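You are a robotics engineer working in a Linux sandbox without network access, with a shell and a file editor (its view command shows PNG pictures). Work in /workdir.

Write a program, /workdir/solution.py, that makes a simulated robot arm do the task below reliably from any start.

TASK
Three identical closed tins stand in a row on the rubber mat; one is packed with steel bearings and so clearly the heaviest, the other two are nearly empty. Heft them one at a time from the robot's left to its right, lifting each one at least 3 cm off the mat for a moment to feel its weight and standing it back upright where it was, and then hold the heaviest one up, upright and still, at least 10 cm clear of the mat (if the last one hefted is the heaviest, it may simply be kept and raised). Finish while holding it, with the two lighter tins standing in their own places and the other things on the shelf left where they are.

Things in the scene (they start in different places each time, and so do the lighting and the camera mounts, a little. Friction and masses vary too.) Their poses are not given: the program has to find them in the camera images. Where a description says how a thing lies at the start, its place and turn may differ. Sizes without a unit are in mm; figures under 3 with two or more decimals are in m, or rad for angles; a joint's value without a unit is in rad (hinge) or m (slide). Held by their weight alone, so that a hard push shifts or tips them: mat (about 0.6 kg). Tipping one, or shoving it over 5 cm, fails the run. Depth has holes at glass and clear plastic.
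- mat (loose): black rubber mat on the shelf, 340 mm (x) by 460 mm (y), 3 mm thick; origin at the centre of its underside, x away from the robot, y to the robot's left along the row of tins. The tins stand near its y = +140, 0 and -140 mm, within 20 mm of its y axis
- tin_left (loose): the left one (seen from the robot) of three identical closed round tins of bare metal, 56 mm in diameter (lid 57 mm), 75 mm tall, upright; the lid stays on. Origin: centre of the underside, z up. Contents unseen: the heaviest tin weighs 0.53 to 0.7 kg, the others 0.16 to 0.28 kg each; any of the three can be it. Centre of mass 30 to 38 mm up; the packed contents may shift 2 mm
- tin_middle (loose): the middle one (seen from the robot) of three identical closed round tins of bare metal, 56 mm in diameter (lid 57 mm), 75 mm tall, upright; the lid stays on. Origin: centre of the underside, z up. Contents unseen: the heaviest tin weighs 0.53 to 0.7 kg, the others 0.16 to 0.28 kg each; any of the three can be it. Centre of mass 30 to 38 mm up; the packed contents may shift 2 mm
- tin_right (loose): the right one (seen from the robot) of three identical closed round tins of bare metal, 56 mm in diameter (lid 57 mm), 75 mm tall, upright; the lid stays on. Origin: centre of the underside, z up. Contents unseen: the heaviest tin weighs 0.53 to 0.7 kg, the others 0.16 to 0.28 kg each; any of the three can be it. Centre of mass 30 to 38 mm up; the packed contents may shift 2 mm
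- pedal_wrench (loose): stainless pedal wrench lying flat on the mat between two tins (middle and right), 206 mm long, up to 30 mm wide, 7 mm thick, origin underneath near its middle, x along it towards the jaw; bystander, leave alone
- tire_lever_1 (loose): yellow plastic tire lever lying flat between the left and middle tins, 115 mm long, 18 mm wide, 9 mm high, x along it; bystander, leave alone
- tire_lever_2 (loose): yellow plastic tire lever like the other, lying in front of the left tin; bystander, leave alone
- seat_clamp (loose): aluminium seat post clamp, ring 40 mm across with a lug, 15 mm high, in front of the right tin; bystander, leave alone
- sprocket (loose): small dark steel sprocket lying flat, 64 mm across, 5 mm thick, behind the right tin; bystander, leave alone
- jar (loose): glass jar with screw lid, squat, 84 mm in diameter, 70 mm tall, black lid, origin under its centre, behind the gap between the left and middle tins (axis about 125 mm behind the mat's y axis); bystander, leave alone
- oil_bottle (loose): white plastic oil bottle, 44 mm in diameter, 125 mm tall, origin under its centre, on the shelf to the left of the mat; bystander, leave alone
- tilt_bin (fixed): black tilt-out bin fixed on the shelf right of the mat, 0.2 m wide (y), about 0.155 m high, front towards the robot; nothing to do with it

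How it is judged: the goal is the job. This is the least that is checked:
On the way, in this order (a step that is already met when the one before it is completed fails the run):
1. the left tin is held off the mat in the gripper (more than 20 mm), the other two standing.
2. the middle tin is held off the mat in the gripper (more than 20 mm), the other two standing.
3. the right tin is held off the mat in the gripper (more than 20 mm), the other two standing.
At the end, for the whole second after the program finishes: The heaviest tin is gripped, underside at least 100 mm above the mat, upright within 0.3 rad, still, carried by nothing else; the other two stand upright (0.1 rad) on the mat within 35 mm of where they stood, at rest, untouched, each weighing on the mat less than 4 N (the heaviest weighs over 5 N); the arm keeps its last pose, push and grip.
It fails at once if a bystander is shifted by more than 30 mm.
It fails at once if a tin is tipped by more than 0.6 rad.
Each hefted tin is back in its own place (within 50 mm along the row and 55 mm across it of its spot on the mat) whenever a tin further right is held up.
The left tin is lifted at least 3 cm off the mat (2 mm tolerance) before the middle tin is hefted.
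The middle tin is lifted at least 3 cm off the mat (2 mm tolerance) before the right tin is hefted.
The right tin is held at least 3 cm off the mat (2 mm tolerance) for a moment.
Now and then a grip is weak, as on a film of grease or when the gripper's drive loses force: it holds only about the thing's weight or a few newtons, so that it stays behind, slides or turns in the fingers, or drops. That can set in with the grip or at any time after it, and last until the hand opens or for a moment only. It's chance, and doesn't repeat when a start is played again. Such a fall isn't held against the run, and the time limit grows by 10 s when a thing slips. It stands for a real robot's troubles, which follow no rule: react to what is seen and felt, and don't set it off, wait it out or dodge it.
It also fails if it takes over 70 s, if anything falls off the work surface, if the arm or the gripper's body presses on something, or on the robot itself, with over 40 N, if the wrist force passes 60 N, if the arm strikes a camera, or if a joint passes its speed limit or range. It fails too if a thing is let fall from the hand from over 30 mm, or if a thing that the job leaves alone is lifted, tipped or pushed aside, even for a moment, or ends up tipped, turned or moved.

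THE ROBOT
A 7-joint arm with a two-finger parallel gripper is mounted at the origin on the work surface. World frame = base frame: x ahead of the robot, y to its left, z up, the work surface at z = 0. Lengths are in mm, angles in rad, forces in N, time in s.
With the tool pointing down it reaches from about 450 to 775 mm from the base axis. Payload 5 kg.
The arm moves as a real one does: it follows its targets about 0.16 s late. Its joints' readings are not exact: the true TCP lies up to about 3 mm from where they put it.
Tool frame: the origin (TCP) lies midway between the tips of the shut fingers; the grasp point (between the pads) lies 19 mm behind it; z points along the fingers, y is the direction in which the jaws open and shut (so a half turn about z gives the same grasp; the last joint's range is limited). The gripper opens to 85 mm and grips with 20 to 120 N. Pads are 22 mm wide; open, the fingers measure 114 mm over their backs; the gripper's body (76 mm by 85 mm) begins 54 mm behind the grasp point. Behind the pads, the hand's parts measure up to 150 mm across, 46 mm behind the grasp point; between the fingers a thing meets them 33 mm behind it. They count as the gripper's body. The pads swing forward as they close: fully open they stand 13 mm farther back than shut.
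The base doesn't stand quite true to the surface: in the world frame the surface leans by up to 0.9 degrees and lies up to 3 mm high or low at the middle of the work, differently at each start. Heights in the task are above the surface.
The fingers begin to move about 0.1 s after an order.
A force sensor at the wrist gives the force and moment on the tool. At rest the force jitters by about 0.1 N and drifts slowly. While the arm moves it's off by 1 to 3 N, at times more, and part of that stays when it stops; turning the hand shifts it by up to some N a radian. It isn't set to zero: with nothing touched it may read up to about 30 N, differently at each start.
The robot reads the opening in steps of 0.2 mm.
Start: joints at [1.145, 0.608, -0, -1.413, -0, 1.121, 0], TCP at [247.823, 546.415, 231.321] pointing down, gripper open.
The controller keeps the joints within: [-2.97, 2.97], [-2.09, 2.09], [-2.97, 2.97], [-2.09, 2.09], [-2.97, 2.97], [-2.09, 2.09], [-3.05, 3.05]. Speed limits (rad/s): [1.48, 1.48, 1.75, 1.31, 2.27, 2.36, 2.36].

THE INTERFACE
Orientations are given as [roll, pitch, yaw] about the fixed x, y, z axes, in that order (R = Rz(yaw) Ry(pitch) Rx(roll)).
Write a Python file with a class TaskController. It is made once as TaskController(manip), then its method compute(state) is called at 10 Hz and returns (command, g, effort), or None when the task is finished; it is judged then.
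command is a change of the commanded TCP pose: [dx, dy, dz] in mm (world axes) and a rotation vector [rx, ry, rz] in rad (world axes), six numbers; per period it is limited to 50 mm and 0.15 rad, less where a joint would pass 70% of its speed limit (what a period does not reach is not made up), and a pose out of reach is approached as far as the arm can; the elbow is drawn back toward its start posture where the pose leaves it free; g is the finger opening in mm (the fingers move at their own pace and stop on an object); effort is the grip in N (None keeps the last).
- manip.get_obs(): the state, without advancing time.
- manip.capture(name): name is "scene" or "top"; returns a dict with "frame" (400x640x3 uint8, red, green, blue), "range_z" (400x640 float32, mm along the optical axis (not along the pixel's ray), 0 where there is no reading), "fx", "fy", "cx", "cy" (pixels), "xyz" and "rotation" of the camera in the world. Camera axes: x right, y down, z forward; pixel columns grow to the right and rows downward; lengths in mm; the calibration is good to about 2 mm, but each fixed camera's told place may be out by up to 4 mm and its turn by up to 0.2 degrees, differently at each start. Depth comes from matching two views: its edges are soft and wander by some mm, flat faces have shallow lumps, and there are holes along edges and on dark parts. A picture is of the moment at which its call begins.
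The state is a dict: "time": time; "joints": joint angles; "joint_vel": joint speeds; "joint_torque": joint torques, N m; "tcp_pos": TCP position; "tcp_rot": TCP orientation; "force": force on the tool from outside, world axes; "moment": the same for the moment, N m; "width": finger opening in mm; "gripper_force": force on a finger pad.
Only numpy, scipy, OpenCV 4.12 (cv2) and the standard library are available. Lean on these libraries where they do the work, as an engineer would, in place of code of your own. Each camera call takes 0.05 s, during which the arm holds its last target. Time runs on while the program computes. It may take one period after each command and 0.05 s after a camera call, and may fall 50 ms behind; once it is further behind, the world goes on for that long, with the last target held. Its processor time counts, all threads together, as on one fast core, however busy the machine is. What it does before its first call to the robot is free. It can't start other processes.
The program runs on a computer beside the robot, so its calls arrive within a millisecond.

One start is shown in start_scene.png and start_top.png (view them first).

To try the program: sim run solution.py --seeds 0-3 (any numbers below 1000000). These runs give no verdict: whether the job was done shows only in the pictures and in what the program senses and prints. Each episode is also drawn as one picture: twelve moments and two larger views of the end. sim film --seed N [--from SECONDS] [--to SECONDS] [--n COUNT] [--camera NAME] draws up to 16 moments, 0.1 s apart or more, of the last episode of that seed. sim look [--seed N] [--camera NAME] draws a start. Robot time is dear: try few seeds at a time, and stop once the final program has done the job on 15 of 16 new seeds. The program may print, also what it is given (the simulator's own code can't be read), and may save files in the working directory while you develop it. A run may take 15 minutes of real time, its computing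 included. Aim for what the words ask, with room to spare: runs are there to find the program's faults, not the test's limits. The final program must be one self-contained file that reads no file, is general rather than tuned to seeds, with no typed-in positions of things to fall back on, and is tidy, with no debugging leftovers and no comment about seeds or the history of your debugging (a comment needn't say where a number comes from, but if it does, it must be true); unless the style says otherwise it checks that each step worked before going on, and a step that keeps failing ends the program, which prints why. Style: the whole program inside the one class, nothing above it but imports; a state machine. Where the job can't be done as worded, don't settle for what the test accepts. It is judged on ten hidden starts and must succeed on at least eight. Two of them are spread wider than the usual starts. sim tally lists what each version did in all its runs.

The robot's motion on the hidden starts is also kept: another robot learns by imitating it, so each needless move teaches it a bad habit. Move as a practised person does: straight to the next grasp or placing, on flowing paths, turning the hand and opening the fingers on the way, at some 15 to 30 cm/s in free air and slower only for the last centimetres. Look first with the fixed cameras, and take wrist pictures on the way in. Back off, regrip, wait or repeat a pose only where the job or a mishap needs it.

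View /workdir/start_scene.png

View /workdir/start_top.png

```bash
cd /workdir; ls -la; sim --help; sim run --help; sim look --help; nproc; python3 -V
```

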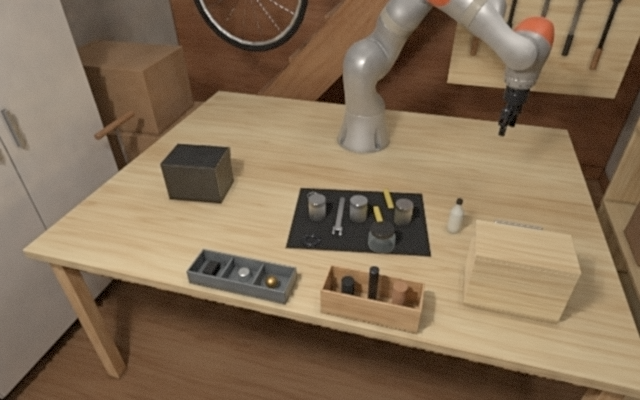

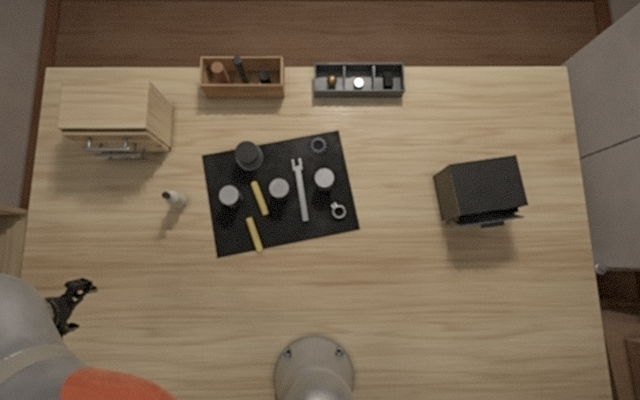

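```text
total 696
drwxr-xr-x  3 agent agent   4096 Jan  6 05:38 .
drwxr-xr-x 23 root  root    4096 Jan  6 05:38 ..
drwxr-xr-x  2 agent agent   4096 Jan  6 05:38 pics
-rw-r--r--  1 agent agent 352429 Jan  1  1970 start_scene.png
-rw-r--r--  1 agent agent 342033 Jan  1  1970 start_top.png
usage: sim [-h] {run,look,film,tally} ...

positional arguments:
  {run,look,film,tally}

options:
  -h, --help            show this help message and exit
usage: sim run [-h] [--seeds SEEDS] [--film] program

positional arguments:
  program

options:
  -h, --help     show this help message and exit
  --seeds SEEDS
  --film
usage: sim look [-h] [--seed SEED] [--camera CAMERA]

options:
  -h, --help       show this help message and exit
  --seed SEED
  --camera CAMERA
4
Python 3.13.15
```

```bash
cd /workdir; ls -la . pics; mkdir -p dev; cat > probe.py <<'E'
import numpy as np, pickle, os, time
class TaskController:
    def __init__(s, m): s.m=m
    def compute(s, st):
        d={n:[s.m.capture(n) for _ in range(3)] for n in('top','scene')}
        d['st']=st
        k=int(abs(d['top'][0]['xyz'][0])*1000)
        pickle.dump(d,open(f'dev/cap_{k}.pkl','wb'))
        print(k,st)
        for n in ('top','scene'): print({a:b for a,b in d[n][0].items() if a not in('frame','range_z')})
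        return None
E
sim run probe.py --seeds 0-7; ls dev pics
```

```text
.:
total 696
drwxr-xr-x  3 agent agent   4096 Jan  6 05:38 .
drwxr-xr-x 23 root  root    4096 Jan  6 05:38 ..
drwxr-xr-x  2 agent agent   4096 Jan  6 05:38 pics
-rw-r--r--  1 agent agent 352429 Jan  1  1970 start_scene.png
-rw-r--r--  1 agent agent 342033 Jan  1  1970 start_top.png

pics:
total 8
drwxr-xr-x 2 agent agent 4096 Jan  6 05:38 .
drwxr-xr-x 3 agent agent 4096 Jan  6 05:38 ..
seed 0: ran (1.6 s)
  peaks (forces smoothed over 0.04 s; joint_speed as a share of its limit): {'wrist_N': 0.02, 'joint_speed': 0.0}
  printed:
    327376 {'time': 0.0, 'joints': array([ 1.14499468e+00,  6.07797128e-01,  1.01241344e-05, -1.41319769e+00,
           -2.73676692e-08,  1.12058558e+00,  1.00639117e-05]), 'joint_vel': array([-0.00151032, -0.00047661, -0.00105762,  0.00032864,  0.0006155 ,
            0.00246179,  0.00036684]), 'joint_torque': array([-2.75175932e-01, -5.85263362e+01, -5.08034510e-01,  2.37515745e+01,
           -6.51103672e-01,  2.17940836e-02,  4.44639611e-02]), 'tcp_pos': array([247.82263928, 546.42107206, 231.32364845]), 'tcp_rot': array([-3.14158690e+00, -1.22530887e-05,  1.14499294e+00]), 'force': array([  3.2394723 ,   6.09080766, -10.19346152]), 'moment': array([ 0.14185115, -0.18706534, -0.06824086]), 'gripper_force': 0.0, 'width': 85.37100000000001}
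    {'fx': 363.037578051365, 'fy': 363.037578051365, 'cx': 323.10116296664967, 'cy': 197.16751851749672, 'xyz': array([ 327.37629089,  -45.01628279, 1160.89313572]), 'rotation': array([-2.95284442,  0.00643432, -1.5766683 ])}
    {'fx': 433.9172507867955, 'fy': 433.9172507867955, 'cx': 326.64968629255236, 'cy': 199.26407157555846, 'xyz': array([1697.56250048,  329.56939233,  953.0979568 ]), 'rotation': array([-2.21684757, -0.01423061,  1.87341598])}
seed 1: ran (1.6 s)
  peaks (forces smoothed over 0.04 s; joint_speed as a share of its limit): {'wrist_N': 0.02, 'joint_speed': 0.0}
  printed:
    326733 {'time': 0.0, 'joints': array([ 1.14500130e+00,  6.07803111e-01,  1.31423504e-06, -1.41320397e+00,
            1.86074978e-06,  1.12060271e+00, -2.68818951e-06]), 'joint_vel': array([-0.00137228,  0.00015277,  0.00150695,  0.00110987,  0.00097858,
            0.00103506,  0.00052002]), 'joint_torque': array([-6.97277020e-01, -5.80098630e+01, -6.79341732e-01,  2.40004492e+01,
           -6.30428719e-01,  3.23102731e-03,  4.37202886e-02]), 'tcp_pos': array([247.81943824, 546.41278321, 231.31779902]), 'tcp_rot': array([-3.14159023e+00,  1.71389341e-05,  1.14500425e+00]), 'force': array([ 0.86959843, -5.90312446, -2.63112772]), 'moment': array([-0.06048261,  0.01773212, -0.07350202]), 'gripper_force': 0.0, 'width': 85.37100000000001}
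    {'fx': 363.037578051365, 'fy': 363.037578051365, 'cx': 323.10116296664967, 'cy': 197.16751851749672, 'xyz': array([ 326.73341792,  -24.53397334, 1183.46956029]), 'rotation': array([-2.95689067e+00,  2.27380534e-03, -1.59070535e+00])}
    {'fx': 433.9172507867955, 'fy': 433.9172507867955, 'cx': 326.64968629255236, 'cy': 199.26407157555846, 'xyz': array([1710.45726765,  316.25975355,  896.30891138]), 'rotation': array([-2.18947969, -0.00975147,  1.84989703])}
seed 2: ran (1.6 s)
  peaks (forces smoothed over 0.04 s; joint_speed as a share of its limit): {'wrist_N': 0.03, 'joint_speed': 0.0}
  printed:
    318596 {'time': 0.0, 'joints': array([ 1.14500962e+00,  6.07803320e-01,  5.40892093e-06, -1.41319822e+00,
           -5.23186824e-06,  1.12060764e+00,  1.67734872e-06]), 'joint_vel': array([ 0.00109874,  0.00057873,  0.00068671, -0.00104224,  0.00090431,
            0.00074818,  0.00013182]), 'joint_torque': array([-1.71410497e-01, -5.86287886e+01, -5.08971715e-01,  2.37058885e+01,
           -6.32345001e-01,  3.35819956e-02, -7.75209555e-03]), 'tcp_pos': array([247.81502252, 546.41612745, 231.31974464]), 'tcp_rot': array([3.14159103e+00, 1.65206031e-05, 1.14501466e+00]), 'force': array([-0.24341801, -2.17005208, -8.77345564]), 'moment': array([ 0.08550709,  0.11825936, -0.03272328]), 'gripper_force': 0.0, 'width': 85.37100000000001}
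    {'fx': 363.037578051365, 'fy': 363.037578051365, 'cx': 323.10116296664967, 'cy': 197.16751851749672, 'xyz': array([ 318.59649474,  -19.91064218, 1182.96880916]), 'rotation': array([-2.94747021, -0.01804124, -1.55616423])}
    {'fx': 433.9172507867955, 'fy': 433.9172507867955, 'cx': 326.64968629255236, 'cy': 199.26407157555846, 'xyz': array([1714.77843742,  332.29170443,  941.77713196]), 'rotation': array([-2.21342082,  0.01091285,  1.86876999])}
seed 3: ran (1.6 s)
  peaks (forces smoothed over 0.04 s; joint_speed as a share of its limit): {'wrist_N': 0.03, 'joint_speed': 0.0}
  printed:
    317376 {'time': 0.0, 'joints': array([ 1.14500347e+00,  6.07802144e-01, -1.14167178e-06, -1.41319888e+00,
            1.02899635e-05,  1.12059937e+00,  3.60811090e-06]), 'joint_vel': array([ 1.87657932e-04,  9.25945531e-04, -8.86143090e-05, -6.85596634e-04,
            2.62262316e-04, -1.25703781e-03,  1.91718592e-04]), 'joint_torque': array([ 6.74602206e-01, -5.85883501e+01, -1.03011393e-01,  2.36675093e+01,
           -5.99593519e-01,  6.01638211e-02,  5.37617097e-02]), 'tcp_pos': array([247.81890517, 546.41690662, 231.32021283]), 'tcp_rot': array([-3.14158404e+00,  7.74115320e-06,  1.14499445e+00]), 'force': array([2.90425812, 0.05791781, 0.40715653]), 'moment': array([ 0.00154431, -0.0417528 , -0.02312751]), 'gripper_force': 0.0, 'width': 85.37100000000001}
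    {'fx': 363.037578051365, 'fy': 363.037578051365, 'cx': 323.10116296664967, 'cy': 197.16751851749672, 'xyz': array([ 317.37687879,  -29.62317507, 1179.8539742 ]), 'rotation': array([-2.96418124,  0.01155393, -1.54759745])}
    {'fx': 433.9172507867955, 'fy': 433.9172507867955, 'cx': 326.64968629255236, 'cy': 199.26407157555846, 'xyz': array([1701.76426336,  322.08946104,  953.24823999]), 'rotation': array([-2.22604561,  0.00633483,  1.86701887])}
seed 4: ran (1.6 s)
  peaks (forces smoothed over 0.04 s; joint_speed as a share of its limit): {'wrist_N': 0.04, 'joint_speed': 0.0}
  printed:
    323162 {'time': 0.0, 'joints': array([ 1.14500258e+00,  6.07803375e-01,  3.57011260e-06, -1.41319381e+00,
            2.98668915e-06,  1.12059915e+00, -1.03371689e-05]), 'joint_vel': array([-4.60403354e-04, -8.42810602e-04, -9.66137832e-04,  1.56357358e-04,
            5.78087639e-04, -1.17835634e-03, -4.90818166e-05]), 'joint_torque': array([-4.49317892e-01, -5.80888409e+01, -6.31187076e-01,  2.39546762e+01,
           -6.73781120e-01,  5.09767210e-02, -1.93849146e-02]), 'tcp_pos': array([247.81971115, 546.41907216, 231.32129832]), 'tcp_rot': array([-3.14158793e+00,  3.68794359e-06,  1.14501454e+00]), 'force': array([-7.30697096, -0.6744502 , -2.17385804]), 'moment': array([ 0.01152829,  0.2219734 , -0.07586915]), 'gripper_force': 0.0, 'width': 85.37100000000001}
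    {'fx': 363.037578051365, 'fy': 363.037578051365, 'cx': 323.10116296664967, 'cy': 197.16751851749672, 'xyz': array([ 323.16251016,  -35.17462658, 1190.10972051]), 'rotation': array([-2.95163652, -0.00558804, -1.4743982 ])}
    {'fx': 433.9172507867955, 'fy': 433.9172507867955, 'cx': 326.64968629255236, 'cy': 199.26407157555846, 'xyz': array([1721.81898702,  354.3217081 ,  926.08985555]), 'rotation': array([-2.18517147,  0.0072308 ,  1.85858666])}
seed 5: ran (1.6 s)
  peaks (forces smoothed over 0.04 s; joint_speed as a share of its limit): {'wrist_N': 0.02, 'joint_speed': 0.0}
  printed:
    321283 {'time': 0.0, 'joints': array([ 1.14500394e+00,  6.07796595e-01,  1.87504609e-06, -1.41320879e+00,
            4.44037329e-06,  1.12059079e+00, -1.23442874e-05]), 'joint_vel': array([-0.00072032, -0.00160634,  0.00064258, -0.00021768,  0.00065791,
           -0.00164421, -0.00075877]), 'joint_torque': array([-3.48486306e-01, -5.87141712e+01, -5.60248058e-01,  2.36245071e+01,
           -6.73103583e-01,  2.44928653e-02,  6.41674310e-02]), 'tcp_pos': array([247.81794774, 546.41579428, 231.31997336]), 'tcp_rot': array([-3.14158758e+00,  3.52002376e-06,  1.14501589e+00]), 'force': array([ 1.33742624, -7.14350486, -1.41714878]), 'moment': array([-0.42854877, -0.13707434,  0.29844686]), 'gripper_force': 0.0, 'width': 85.37100000000001}
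    {'fx': 363.037578051365, 'fy': 363.037578051365, 'cx': 323.10116296664967, 'cy': 197.16751851749672, 'xyz': array([ 321.28364648,  -28.11466507, 1171.54202647]), 'rotation': array([-2.95731694, -0.00361718, -1.58547507])}
    {'fx': 433.9172507867955, 'fy': 433.9172507867955, 'cx': 326.64968629255236, 'cy': 199.26407157555846, 'xyz': array([1702.94575563,  311.98099038,  937.67519235]), 'rotation': array([-2.21050522, -0.03092662,  1.88451879])}
seed 6: ran (1.6 s)
  peaks (forces smoothed over 0.04 s; joint_speed as a share of its limit): {'wrist_N': 0.02, 'joint_speed': 0.0}
  printed:
    361577 {'time': 0.0, 'joints': array([ 1.14499410e+00,  6.07795510e-01,  1.47517523e-06, -1.41320165e+00,
           -7.35554166e-06,  1.12060678e+00, -1.07530293e-06]), 'joint_vel': array([ 6.79499578e-05, -9.40763281e-04, -4.64548127e-04, -5.78276302e-05,
            3.91229394e-04, -6.02199910e-04,  8.01501539e-05]), 'joint_torque': array([-6.33399668e-01, -5.81463172e+01, -6.97821879e-01,  2.38966073e+01,
           -7.11878945e-01,  2.34512967e-02,  9.97251121e-03]), 'tcp_pos': array([247.82590081, 546.4107924 , 231.32319326]), 'tcp_rot': array([3.14158687e+00, 1.12916336e-05, 1.14499959e+00]), 'force': array([-3.12346163,  8.14833492,  0.89585875]), 'moment': array([0.21566073, 0.07870774, 0.03697483]), 'gripper_force': 0.0, 'width': 85.37100000000001}
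    {'fx': 363.037578051365, 'fy': 363.037578051365, 'cx': 323.10116296664967, 'cy': 197.16751851749672, 'xyz': array([ 361.57720713,  -42.57476027, 1177.53085034]), 'rotation': array([-2.98017109e+00,  2.21087340e-04, -1.55895945e+00])}
    {'fx': 433.9172507867955, 'fy': 433.9172507867955, 'cx': 326.64968629255236, 'cy': 199.26407157555846, 'xyz': array([1708.51234822,  327.58935065,  931.39657313]), 'rotation': array([-2.20342709, -0.00722602,  1.86065923])}
seed 7: ran (1.6 s)
  peaks (forces smoothed over 0.04 s; joint_speed as a share of its limit): {'wrist_N': 0.03, 'joint_speed': 0.0}
  printed:
    301160 {'time': 0.0, 'joints': array([ 1.14499643e+00,  6.07803549e-01,  3.24563895e-07, -1.41321127e+00,
            3.13927812e-06,  1.12059280e+00, -1.47875296e-06]), 'joint_vel': array([ 0.00012651,  0.00025189,  0.00133175, -0.00071348,  0.0005428 ,
            0.0006416 , -0.00040543]), 'joint_torque': array([ 1.20361833e-01, -5.87781821e+01, -4.49532820e-01,  2.37109769e+01,
           -6.50019213e-01, -1.23857109e-02,  4.80269695e-02]), 'tcp_pos': array([247.82206621, 546.41099054, 231.31490451]), 'tcp_rot': array([-3.14158964e+00,  1.49688865e-05,  1.14499681e+00]), 'force': array([ 1.72096844, -5.71463634,  0.61667744]), 'moment': array([-0.12725752, -0.03445254,  0.00680183]), 'gripper_force': 0.0, 'width': 85.37100000000001}
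    {'fx': 363.037578051365, 'fy': 363.037578051365, 'cx': 323.10116296664967, 'cy': 197.16751851749672, 'xyz': array([ 301.16070182,  -48.05869273, 1164.04509306]), 'rotation': array([-2.93400592,  0.02333023, -1.54219119])}
    {'fx': 433.9172507867955, 'fy': 433.9172507867955, 'cx': 326.64968629255236, 'cy': 199.26407157555846, 'xyz': array([1685.64348754,  307.51085448,  923.58809597]), 'rotation': array([-2.21101144,  0.01186013,  1.85484036])}
8 run
dev:
cap_301160.pkl
cap_317376.pkl
cap_318596.pkl
cap_321283.pkl
cap_323162.pkl
cap_326733.pkl
cap_327376.pkl
cap_361577.pkl

pics:
```

```bash
cd /workdir; cat > dev/view.py <<'E'
import pickle,glob,numpy as np,cv2
from scipy.spatial.transform import Rotation as R
def cloud(c):
    v,u=np.mgrid[:400,:640]; z=c['range_z']
    p=np.stack([(u-c['cx'])/c['fx']*z,(v-c['cy'])/c['fy']*z,z],-1)
    return p@R.from_euler('xyz',c['rotation']).as_matrix().T+c['xyz']
if __name__=='__main__':
  for cam,(x0,x1,y0,y1) in dict(top=(180,460,100,280),scene=(200,480,140,320)).items():
    rows=[]
    for f in sorted(glob.glob('dev/cap_*')):
        c=pickle.load(open(f,'rb'))[cam][0]
        P=cloud(c); h=cv2.applyColorMap(np.clip((P[...,2]+15)*2.2,0,255).astype('u1'),cv2.COLORMAP_JET); h[c['range_z']==0]=0
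        rows.append(np.hstack([c['frame'][y0:y1,x0:x1,::-1],h[y0:y1,x0:x1]]))
    im=np.hstack([np.vstack(rows[:4]),np.vstack(rows[4:8])])
    cv2.imwrite(f'dev/{cam}.png',cv2.resize(im,None,fx=1.8,fy=1.8,interpolation=cv2.INTER_NEAREST))
E
python3 dev/view.py
```

View /workdir/dev/top.png

View /workdir/dev/scene.png

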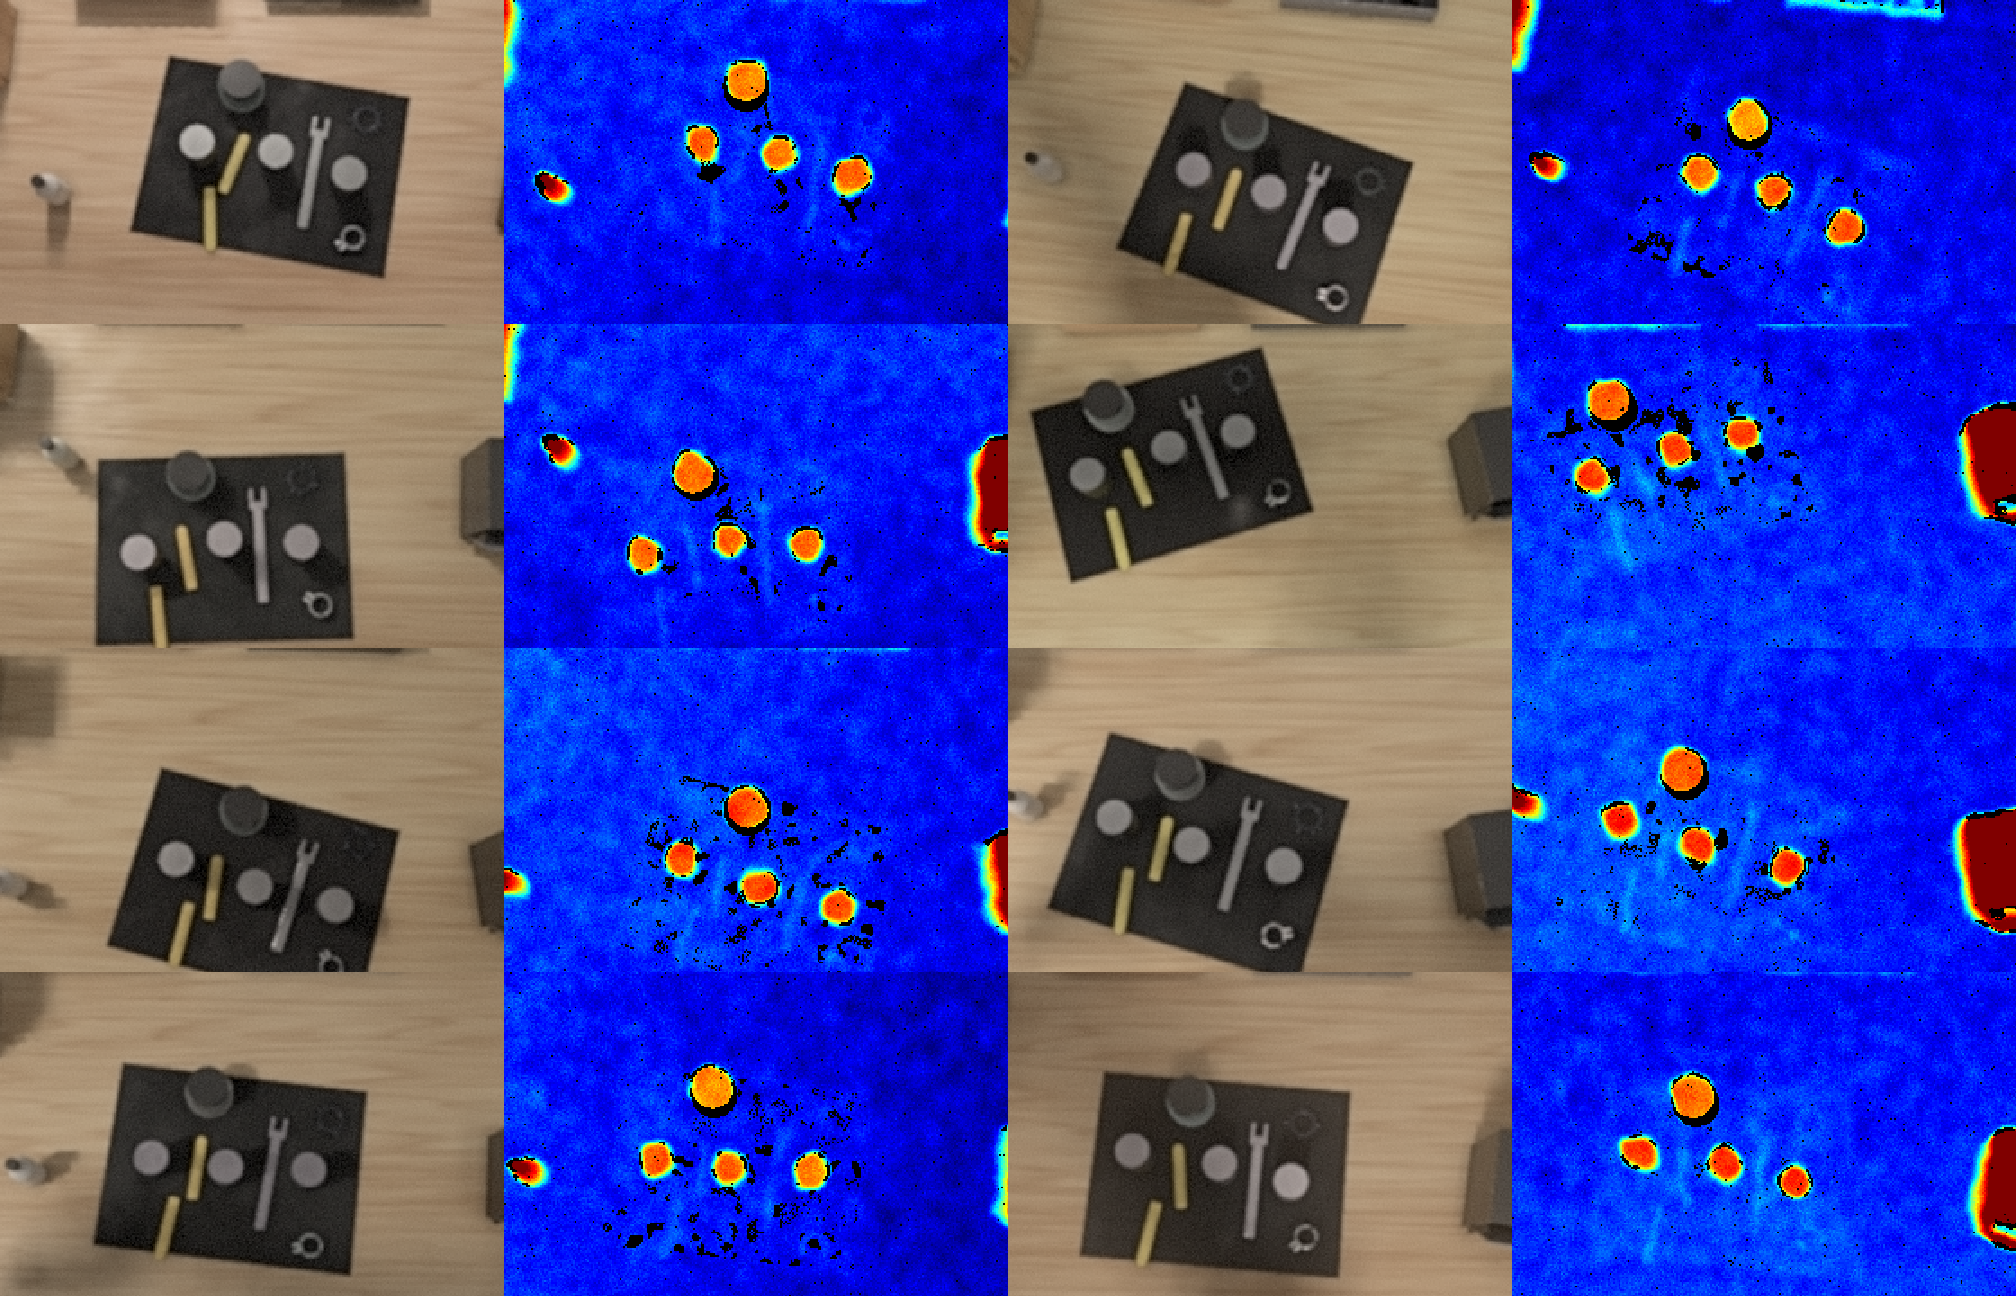

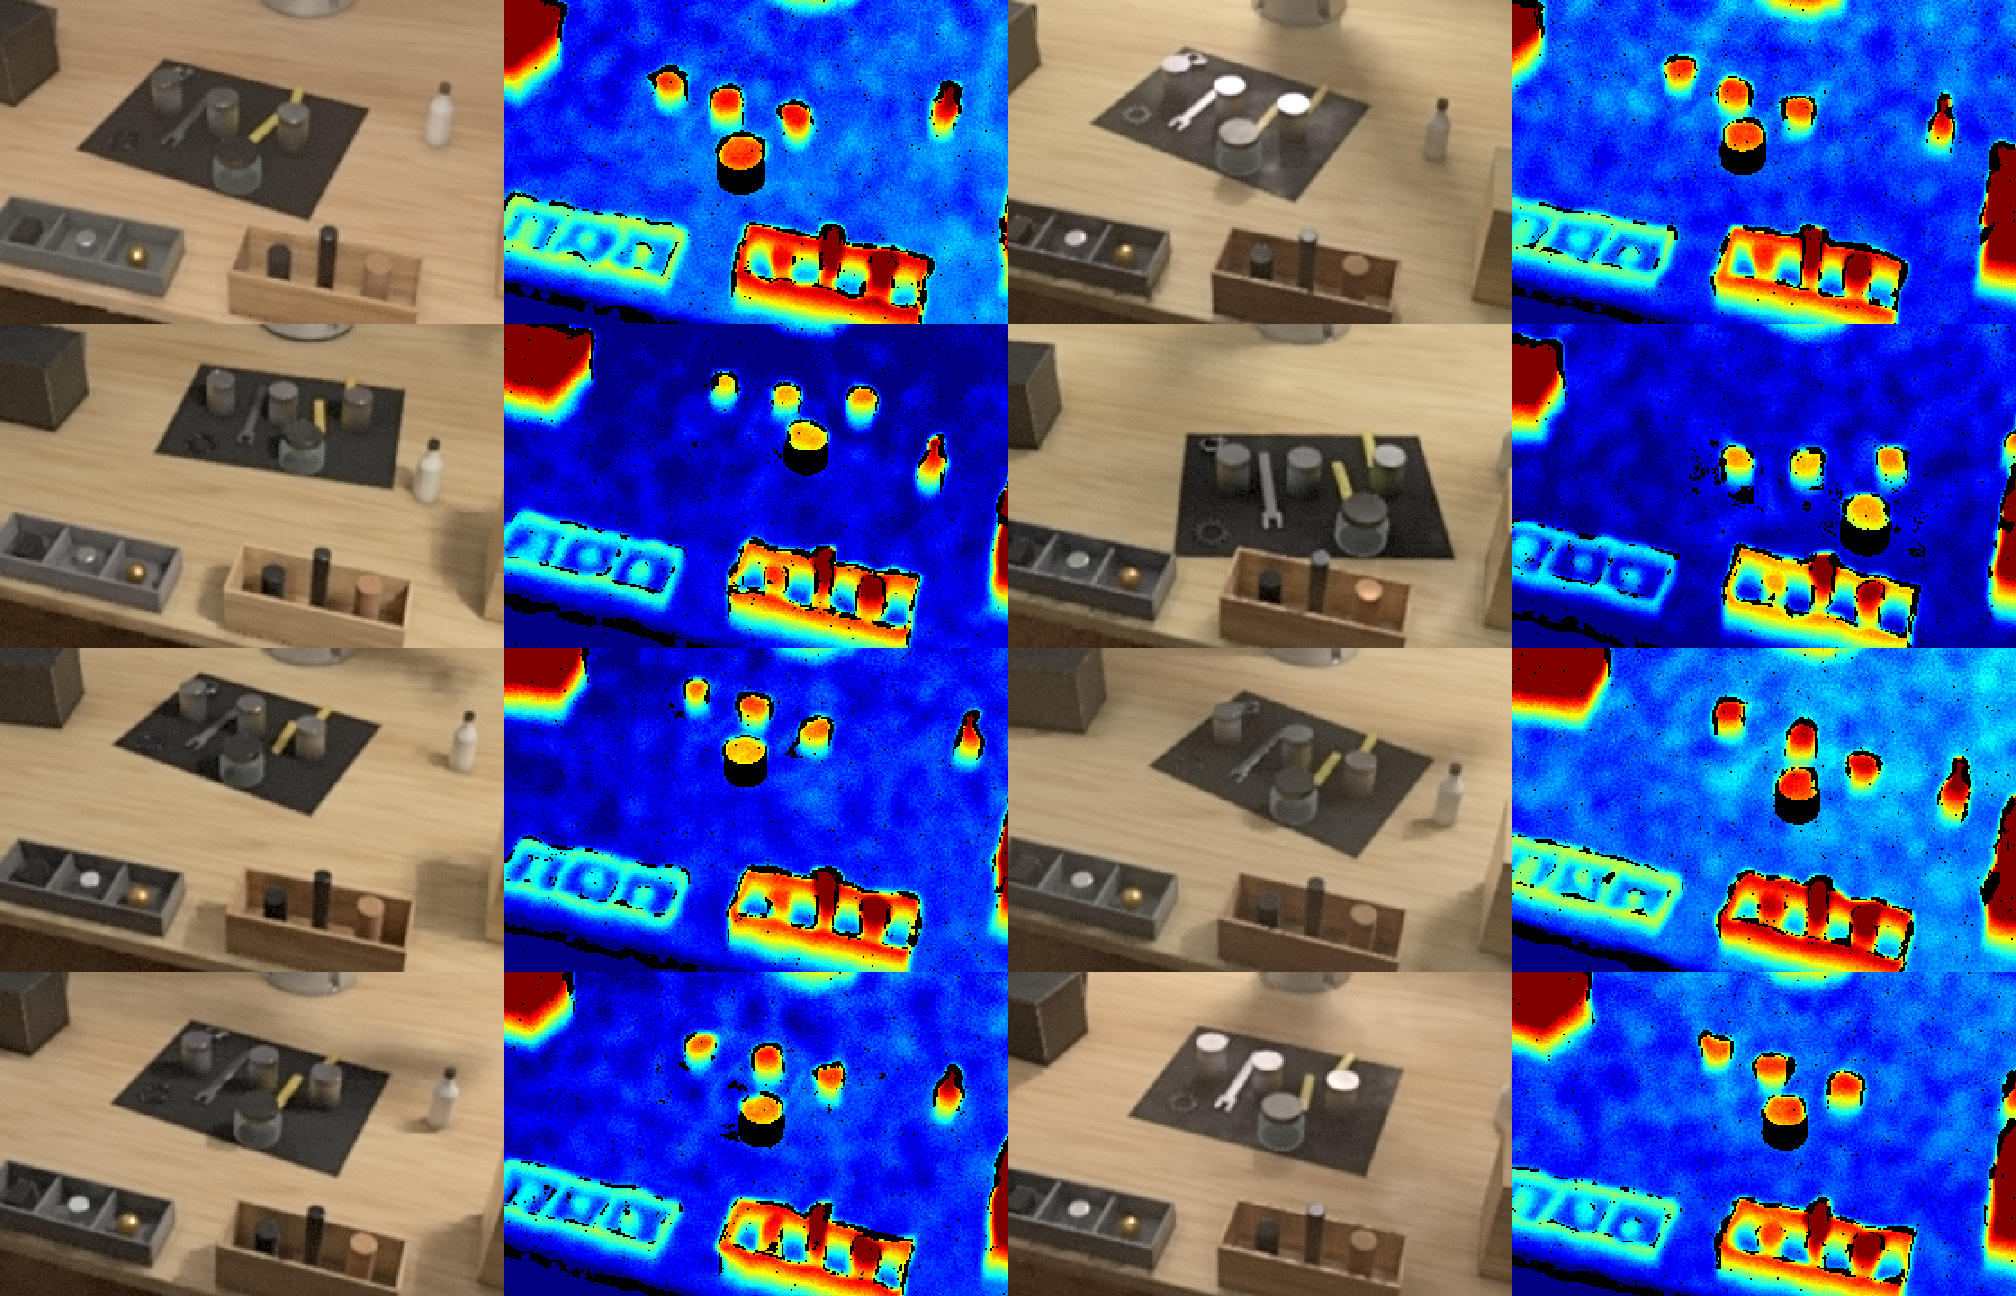

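```bash
cd /workdir; cat > exp.py <<'E'
import numpy as np, cv2, pickle
from itertools import combinations
from scipy import ndimage, optimize
from scipy.spatial.transform import Rotation
class TaskController:
    def __init__(s, m): s.m=m; s.gen=None; s.log=[]; s.caps=[]
    @staticmethod
    def rays(c):
        v,u=np.mgrid[:400,:640]
        return np.stack([(u-c['cx'])/c['fx'],(v-c['cy'])/c['fy'],np.ones(u.shape)],-1)@Rotation.from_euler('xyz',c['rotation']).as_matrix().T
    @staticmethod
    def project(c,P):
        p=(P-c['xyz'])@Rotation.from_euler('xyz',c['rotation']).as_matrix()
        return np.array([c['fy']*p[...,1]/p[...,2]+c['cy'],c['fx']*p[...,0]/p[...,2]+c['cx']])
    def find(s,c):
        P=s.rays(c)*c['range_z'][...,None]+c['xyz']; r=np.hypot(P[...,0],P[...,1])
        ok=(c['range_z']>0)&(r>330)&(r<900)&(P[...,0]>150)
        Q=P[ok&(abs(P[...,2])<25)][::7]; A=np.c_[Q[:,:2],np.ones(len(Q))]; k=np.ones(len(Q),bool)
        for t in(8,5,4):
            pl=np.linalg.lstsq(A[k],Q[k,2],rcond=None)[0]; k=abs(A@pl-Q[:,2])<t
        h=P[...,2]-P[...,:2]@pl[:2]-pl[2]
        lab,n=ndimage.label(ok&(h>50)); C=[]
        for i in range(1,n+1):
            m=lab==i
            if 100<m.sum()<700 and 65<np.percentile(h[m],80)<92: C.append(np.r_[P[m][:,:2].mean(0),np.percentile(h[m],70),m.sum()])
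        best=None
        for T in combinations(sorted(C,key=lambda a:-a[1]),3):
            a,b,d=[t[:2] for t in T]; e=np.hypot(np.linalg.norm(a-d)-280,np.linalg.norm((a+d)/2-b))
            if best is None or e<best[0]: best=(e,T)
        g=cv2.cvtColor(c['frame'],cv2.COLOR_RGB2GRAY).astype('f4'); out=[]
        an=np.linspace(0,2*np.pi,48,endpoint=False); ring=np.c_[np.cos(an),np.sin(an),0*an]
        for t in best[1]:
            z=t[:2]@pl[:2]+pl[2]+78
            def cost(xy):
                i,o=[ndimage.map_coordinates(g,s.project(c,np.r_[xy,z]+ring*q),order=1) for q in(25.5,31.5)]
                return -np.mean(np.sqrt(np.maximum(i-o,0)+1))
            x=optimize.minimize(cost,t[:2],method='Nelder-Mead',options=dict(initial_simplex=t[:2]+[[0,0],[4,0],[0,4]],xatol=.1)).x
            out.append(np.r_[x,z]); print(np.round(t,1),np.round(x-t[:2],1),round(z,1),round(cost(x),1))
        print(best[0],pl)
        return np.array(out)
    def compute(s,st):
        s.st=st
        if s.gen is None: s.gen=s.run(); s.cmd=st['tcp_pos'].copy(); s.yaw=st['tcp_rot'][2]; s.g=85; s.tag=''
        try: p,y=next(s.gen)
        except StopIteration:
            pickle.dump((s.log,s.caps,s.tins),open(f'dev/exp_{s.k}.pkl','wb')); return None
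        d=np.r_[p-s.cmd,0,0,y-s.yaw]; s.cmd=p.copy(); s.yaw=y
        s.log.append(dict(st,cmd=p.copy(),tag=s.tag,g=s.g))
        return d,s.g,40
    def mv(s,p,T,y=None):
        a=s.cmd.copy(); y0=s.yaw; y=y0 if y is None else y; n=round(T*10)
        for i in range(1,n+1):
            u=i/n; u=u*u*(3-2*u); yield a+(p-a)*u,y0+(y-y0)*u
    def cap(s,n): s.caps.append((s.tag,n,s.st,s.m.capture(n)))
    def run(s):
        s.tag='start'; s.cap('top'); s.cap('scene'); c=s.caps[0][3]; s.k=int(c['xyz'][0]*1000); s.tins=T=s.find(c); home=s.cmd.copy()
        d=T[0]-T[2]; yaw=np.arctan2(-d[0],d[1]); Z=np.array([0,0,1.])
        for i,t in enumerate(T):
            s.tag=f'go{i}'; yield from s.mv(t+Z*(80 if i==0 else 20),2.2 if i==0 else 1,yaw)
            s.tag=f'down{i}'; yield from s.mv(t-40*Z,1); yield from s.mv(s.cmd,.8); s.cap('scene')
            s.tag=f'close{i}'; s.g=0; yield from s.mv(s.cmd,1); s.cap('scene')
            s.tag=f'lift{i}'; yield from s.mv(t+8*Z,.6); yield from s.mv(s.cmd,1.2); s.cap('scene');s.cap('top')
            if i==2:
                s.tag='high'; yield from s.mv(t+90*Z,.8); yield from s.mv(s.cmd,1.); s.cap('scene')
            s.tag=f'lower{i}'; yield from s.mv(t-36*Z,.9); yield from s.mv(t-41*Z,.6); yield from s.mv(s.cmd,.6)
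            s.tag=f'open{i}'; s.g=85; yield from s.mv(s.cmd,1)
            s.tag=f'up{i}'; yield from s.mv(t+20*Z,.6)
        yield from s.mv(s.cmd+Z*100,.8); yield from s.mv(home,3,1.1); s.tag='end'; s.cap('top'); s.cap('scene')
        print('moved',(s.find(s.caps[-2][3])-T).round(1),yaw)
E
python3 - <<'E'
import exp,pickle,glob
for f in sorted(glob.glob('dev/cap_*')):
    print(f); exp.TaskController(None).find(pickle.load(open(f,'rb'))['top'][0])
E
sim run exp.py --seeds 0-3
```

```text
dev/cap_301160.pkl
[586.   89.9  76.1 239. ] [1.3 2.1] 78.0 -9.1
[570.9 -42.6  74.4 244. ] [ 3.5 -0.9] 76.4 -8.8
[ 534.4 -168.1   78.5  307. ] [ 3.7 -1.3] 74.6 -8.3
20.218044426161544 [ 0.01048445  0.01105158 -7.13826516]
dev/cap_317376.pkl
[418.1 188.3  75.3 241. ] [2.4 1.3] 77.1 -8.8
[445.3  42.7  75.9 212. ] [1.4 1.6] 77.2 -8.6
[440.5 -88.1  76.3 232. ] [3.3 1.7] 76.8 -8.2
17.785169518509047 [ 1.44173838e-02  2.18945360e-03 -7.30861934e+00]
dev/cap_318596.pkl
[473.3 101.5  75.9 234. ] [-0.7  1.3] 80.9 -8.2
[427.9 -32.3  77.4 261. ] [0.7 0.8] 79.4 -7.5
[ 396.4 -166.8   78.1  253. ] [ 3.  -1.7] 78.0 -7.4
7.055152413893625 [ 0.00508138  0.00967814 -0.44497971]
dev/cap_321283.pkl
[509.1 146.5  77.3 249. ] [2.3 1.5] 77.6 -7.6
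[492.2  22.7  77.6 235. ] [ 2.8 -1.2] 76.0 -7.6
[ 485.3 -116.5   76.3  268. ] [ 2.3 -3.3] 74.2 -7.3
18.360377125722938 [-1.19674505e-03  1.30306414e-02 -1.66055544e+00]
dev/cap_323162.pkl
[531.5 103.1  76.6 258. ] [5.7 4.4] 75.0 -7.8
[513.  -27.8  78.5 219. ] [-2.9  0.9] 75.6 -8.1
[ 460.5 -155.8   78.8  271. ] [2.8 0.9] 76.4 -8.6
20.555831657263845 [-0.00939336 -0.00308719  2.29041851]
dev/cap_326733.pkl
[582.5 284.2  75.8 239. ] [ 2.  -0.2] 82.3 -7.4
[629.  139.7  75.8 237. ] [1.2 4.6] 81.2 -7.3
[653.9  21.4  76.7 233. ] [3.  0.8] 80.5 -7.5
18.633743884374052 [-1.15795050e-02  3.52658619e-03  1.00378633e+01]
dev/cap_327376.pkl
[542.2 214.9  77.3 251. ] [5.1 3.1] 84.4 -8.1
[499.9  83.6  76.3 259. ] [-0.8  3.2] 83.0 -8.1
[461.6 -66.2  78.9 259. ] [ 1.2 -0.9] 81.5 -8.1
15.593810466223365 [-4.32177495e-04  1.04314295e-02  4.36367078e+00]
dev/cap_361577.pkl
[530.7 183.3  77.1 260. ] [3.1 5.4] 81.0 -7.3
[513.   37.3  78.3 246. ] [0.6 2.3] 81.3 -7.8
[483.1 -81.8  78.9 204. ] [1.4 0.5] 81.6 -8.4
18.233261042907532 [-9.93595323e-03 -4.07738591e-04  8.37436034e+00]
seed 0: stopped at 29.59 s: the force at the wrist passed 60 N (29.59 s)
  peaks (forces smoothed over 0.04 s; joint_speed as a share of its limit): {'wrist_N': 60.36, 'joint_speed': 0.3}
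  printed:
    [542.2 214.9  77.3 251. ] [5.1 3.1] 84.4 -8.1
    [499.9  83.6  76.3 259. ] [-0.8  3.2] 83.0 -8.1
    [461.6 -66.2  78.9 259. ] [ 1.2 -0.9] 81.5 -8.1
    15.593810466223365 [-4.32177495e-04  1.04314295e-02  4.36367078e+00]
seed 1: stopped at 18.30 s: the force at the wrist passed 60 N (18.3 s)
  peaks (forces smoothed over 0.04 s; joint_speed as a share of its limit): {'wrist_N': 60.01, 'joint_speed': 0.27}
  printed:
    [582.5 284.2  75.8 239. ] [ 2.  -0.2] 82.3 -7.4
    [629.  139.7  75.8 237. ] [1.2 4.6] 81.2 -7.3
    [653.9  21.4  76.7 233. ] [3.  0.8] 80.5 -7.5
    18.633743884374052 [-1.15795050e-02  3.52658619e-03  1.00378633e+01]
seed 2: stopped at 29.58 s: the force at the wrist passed 60 N (29.58 s)
  peaks (forces smoothed over 0.04 s; joint_speed as a share of its limit): {'wrist_N': 60.13, 'joint_speed': 0.37}
  printed:
    [473.3 101.5  75.9 234. ] [-0.7  1.3] 80.9 -8.2
    [427.9 -32.3  77.4 261. ] [0.7 0.8] 79.4 -7.5
    [ 396.4 -166.8   78.1  253. ] [ 3.  -1.7] 78.0 -7.4
    7.055152413893625 [ 0.00508138  0.00967814 -0.44497971]
seed 3: stopped at 18.25 s: the force at the wrist passed 60 N (18.25 s)
  peaks (forces smoothed over 0.04 s; joint_speed as a share of its limit): {'wrist_N': 60.26, 'joint_speed': 0.33}
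  printed:
    [418.1 188.3  75.3 241. ] [2.4 1.3] 77.1 -8.8
    [445.3  42.7  75.9 212. ] [1.4 1.6] 77.2 -8.6
    [440.5 -88.1  76.3 232. ] [3.3 1.7] 76.8 -8.2
    17.785169518509047 [ 1.44173838e-02  2.18945360e-03 -7.30861934e+00]
seed 0 drawn, picture: /workdir/pics/film_12_0.png
seed 1 drawn, picture: /workdir/pics/film_12_1.png
seed 2 drawn, picture: /workdir/pics/film_12_2.png
seed 3 drawn, picture: /workdir/pics/film_12_3.png
4 run
```

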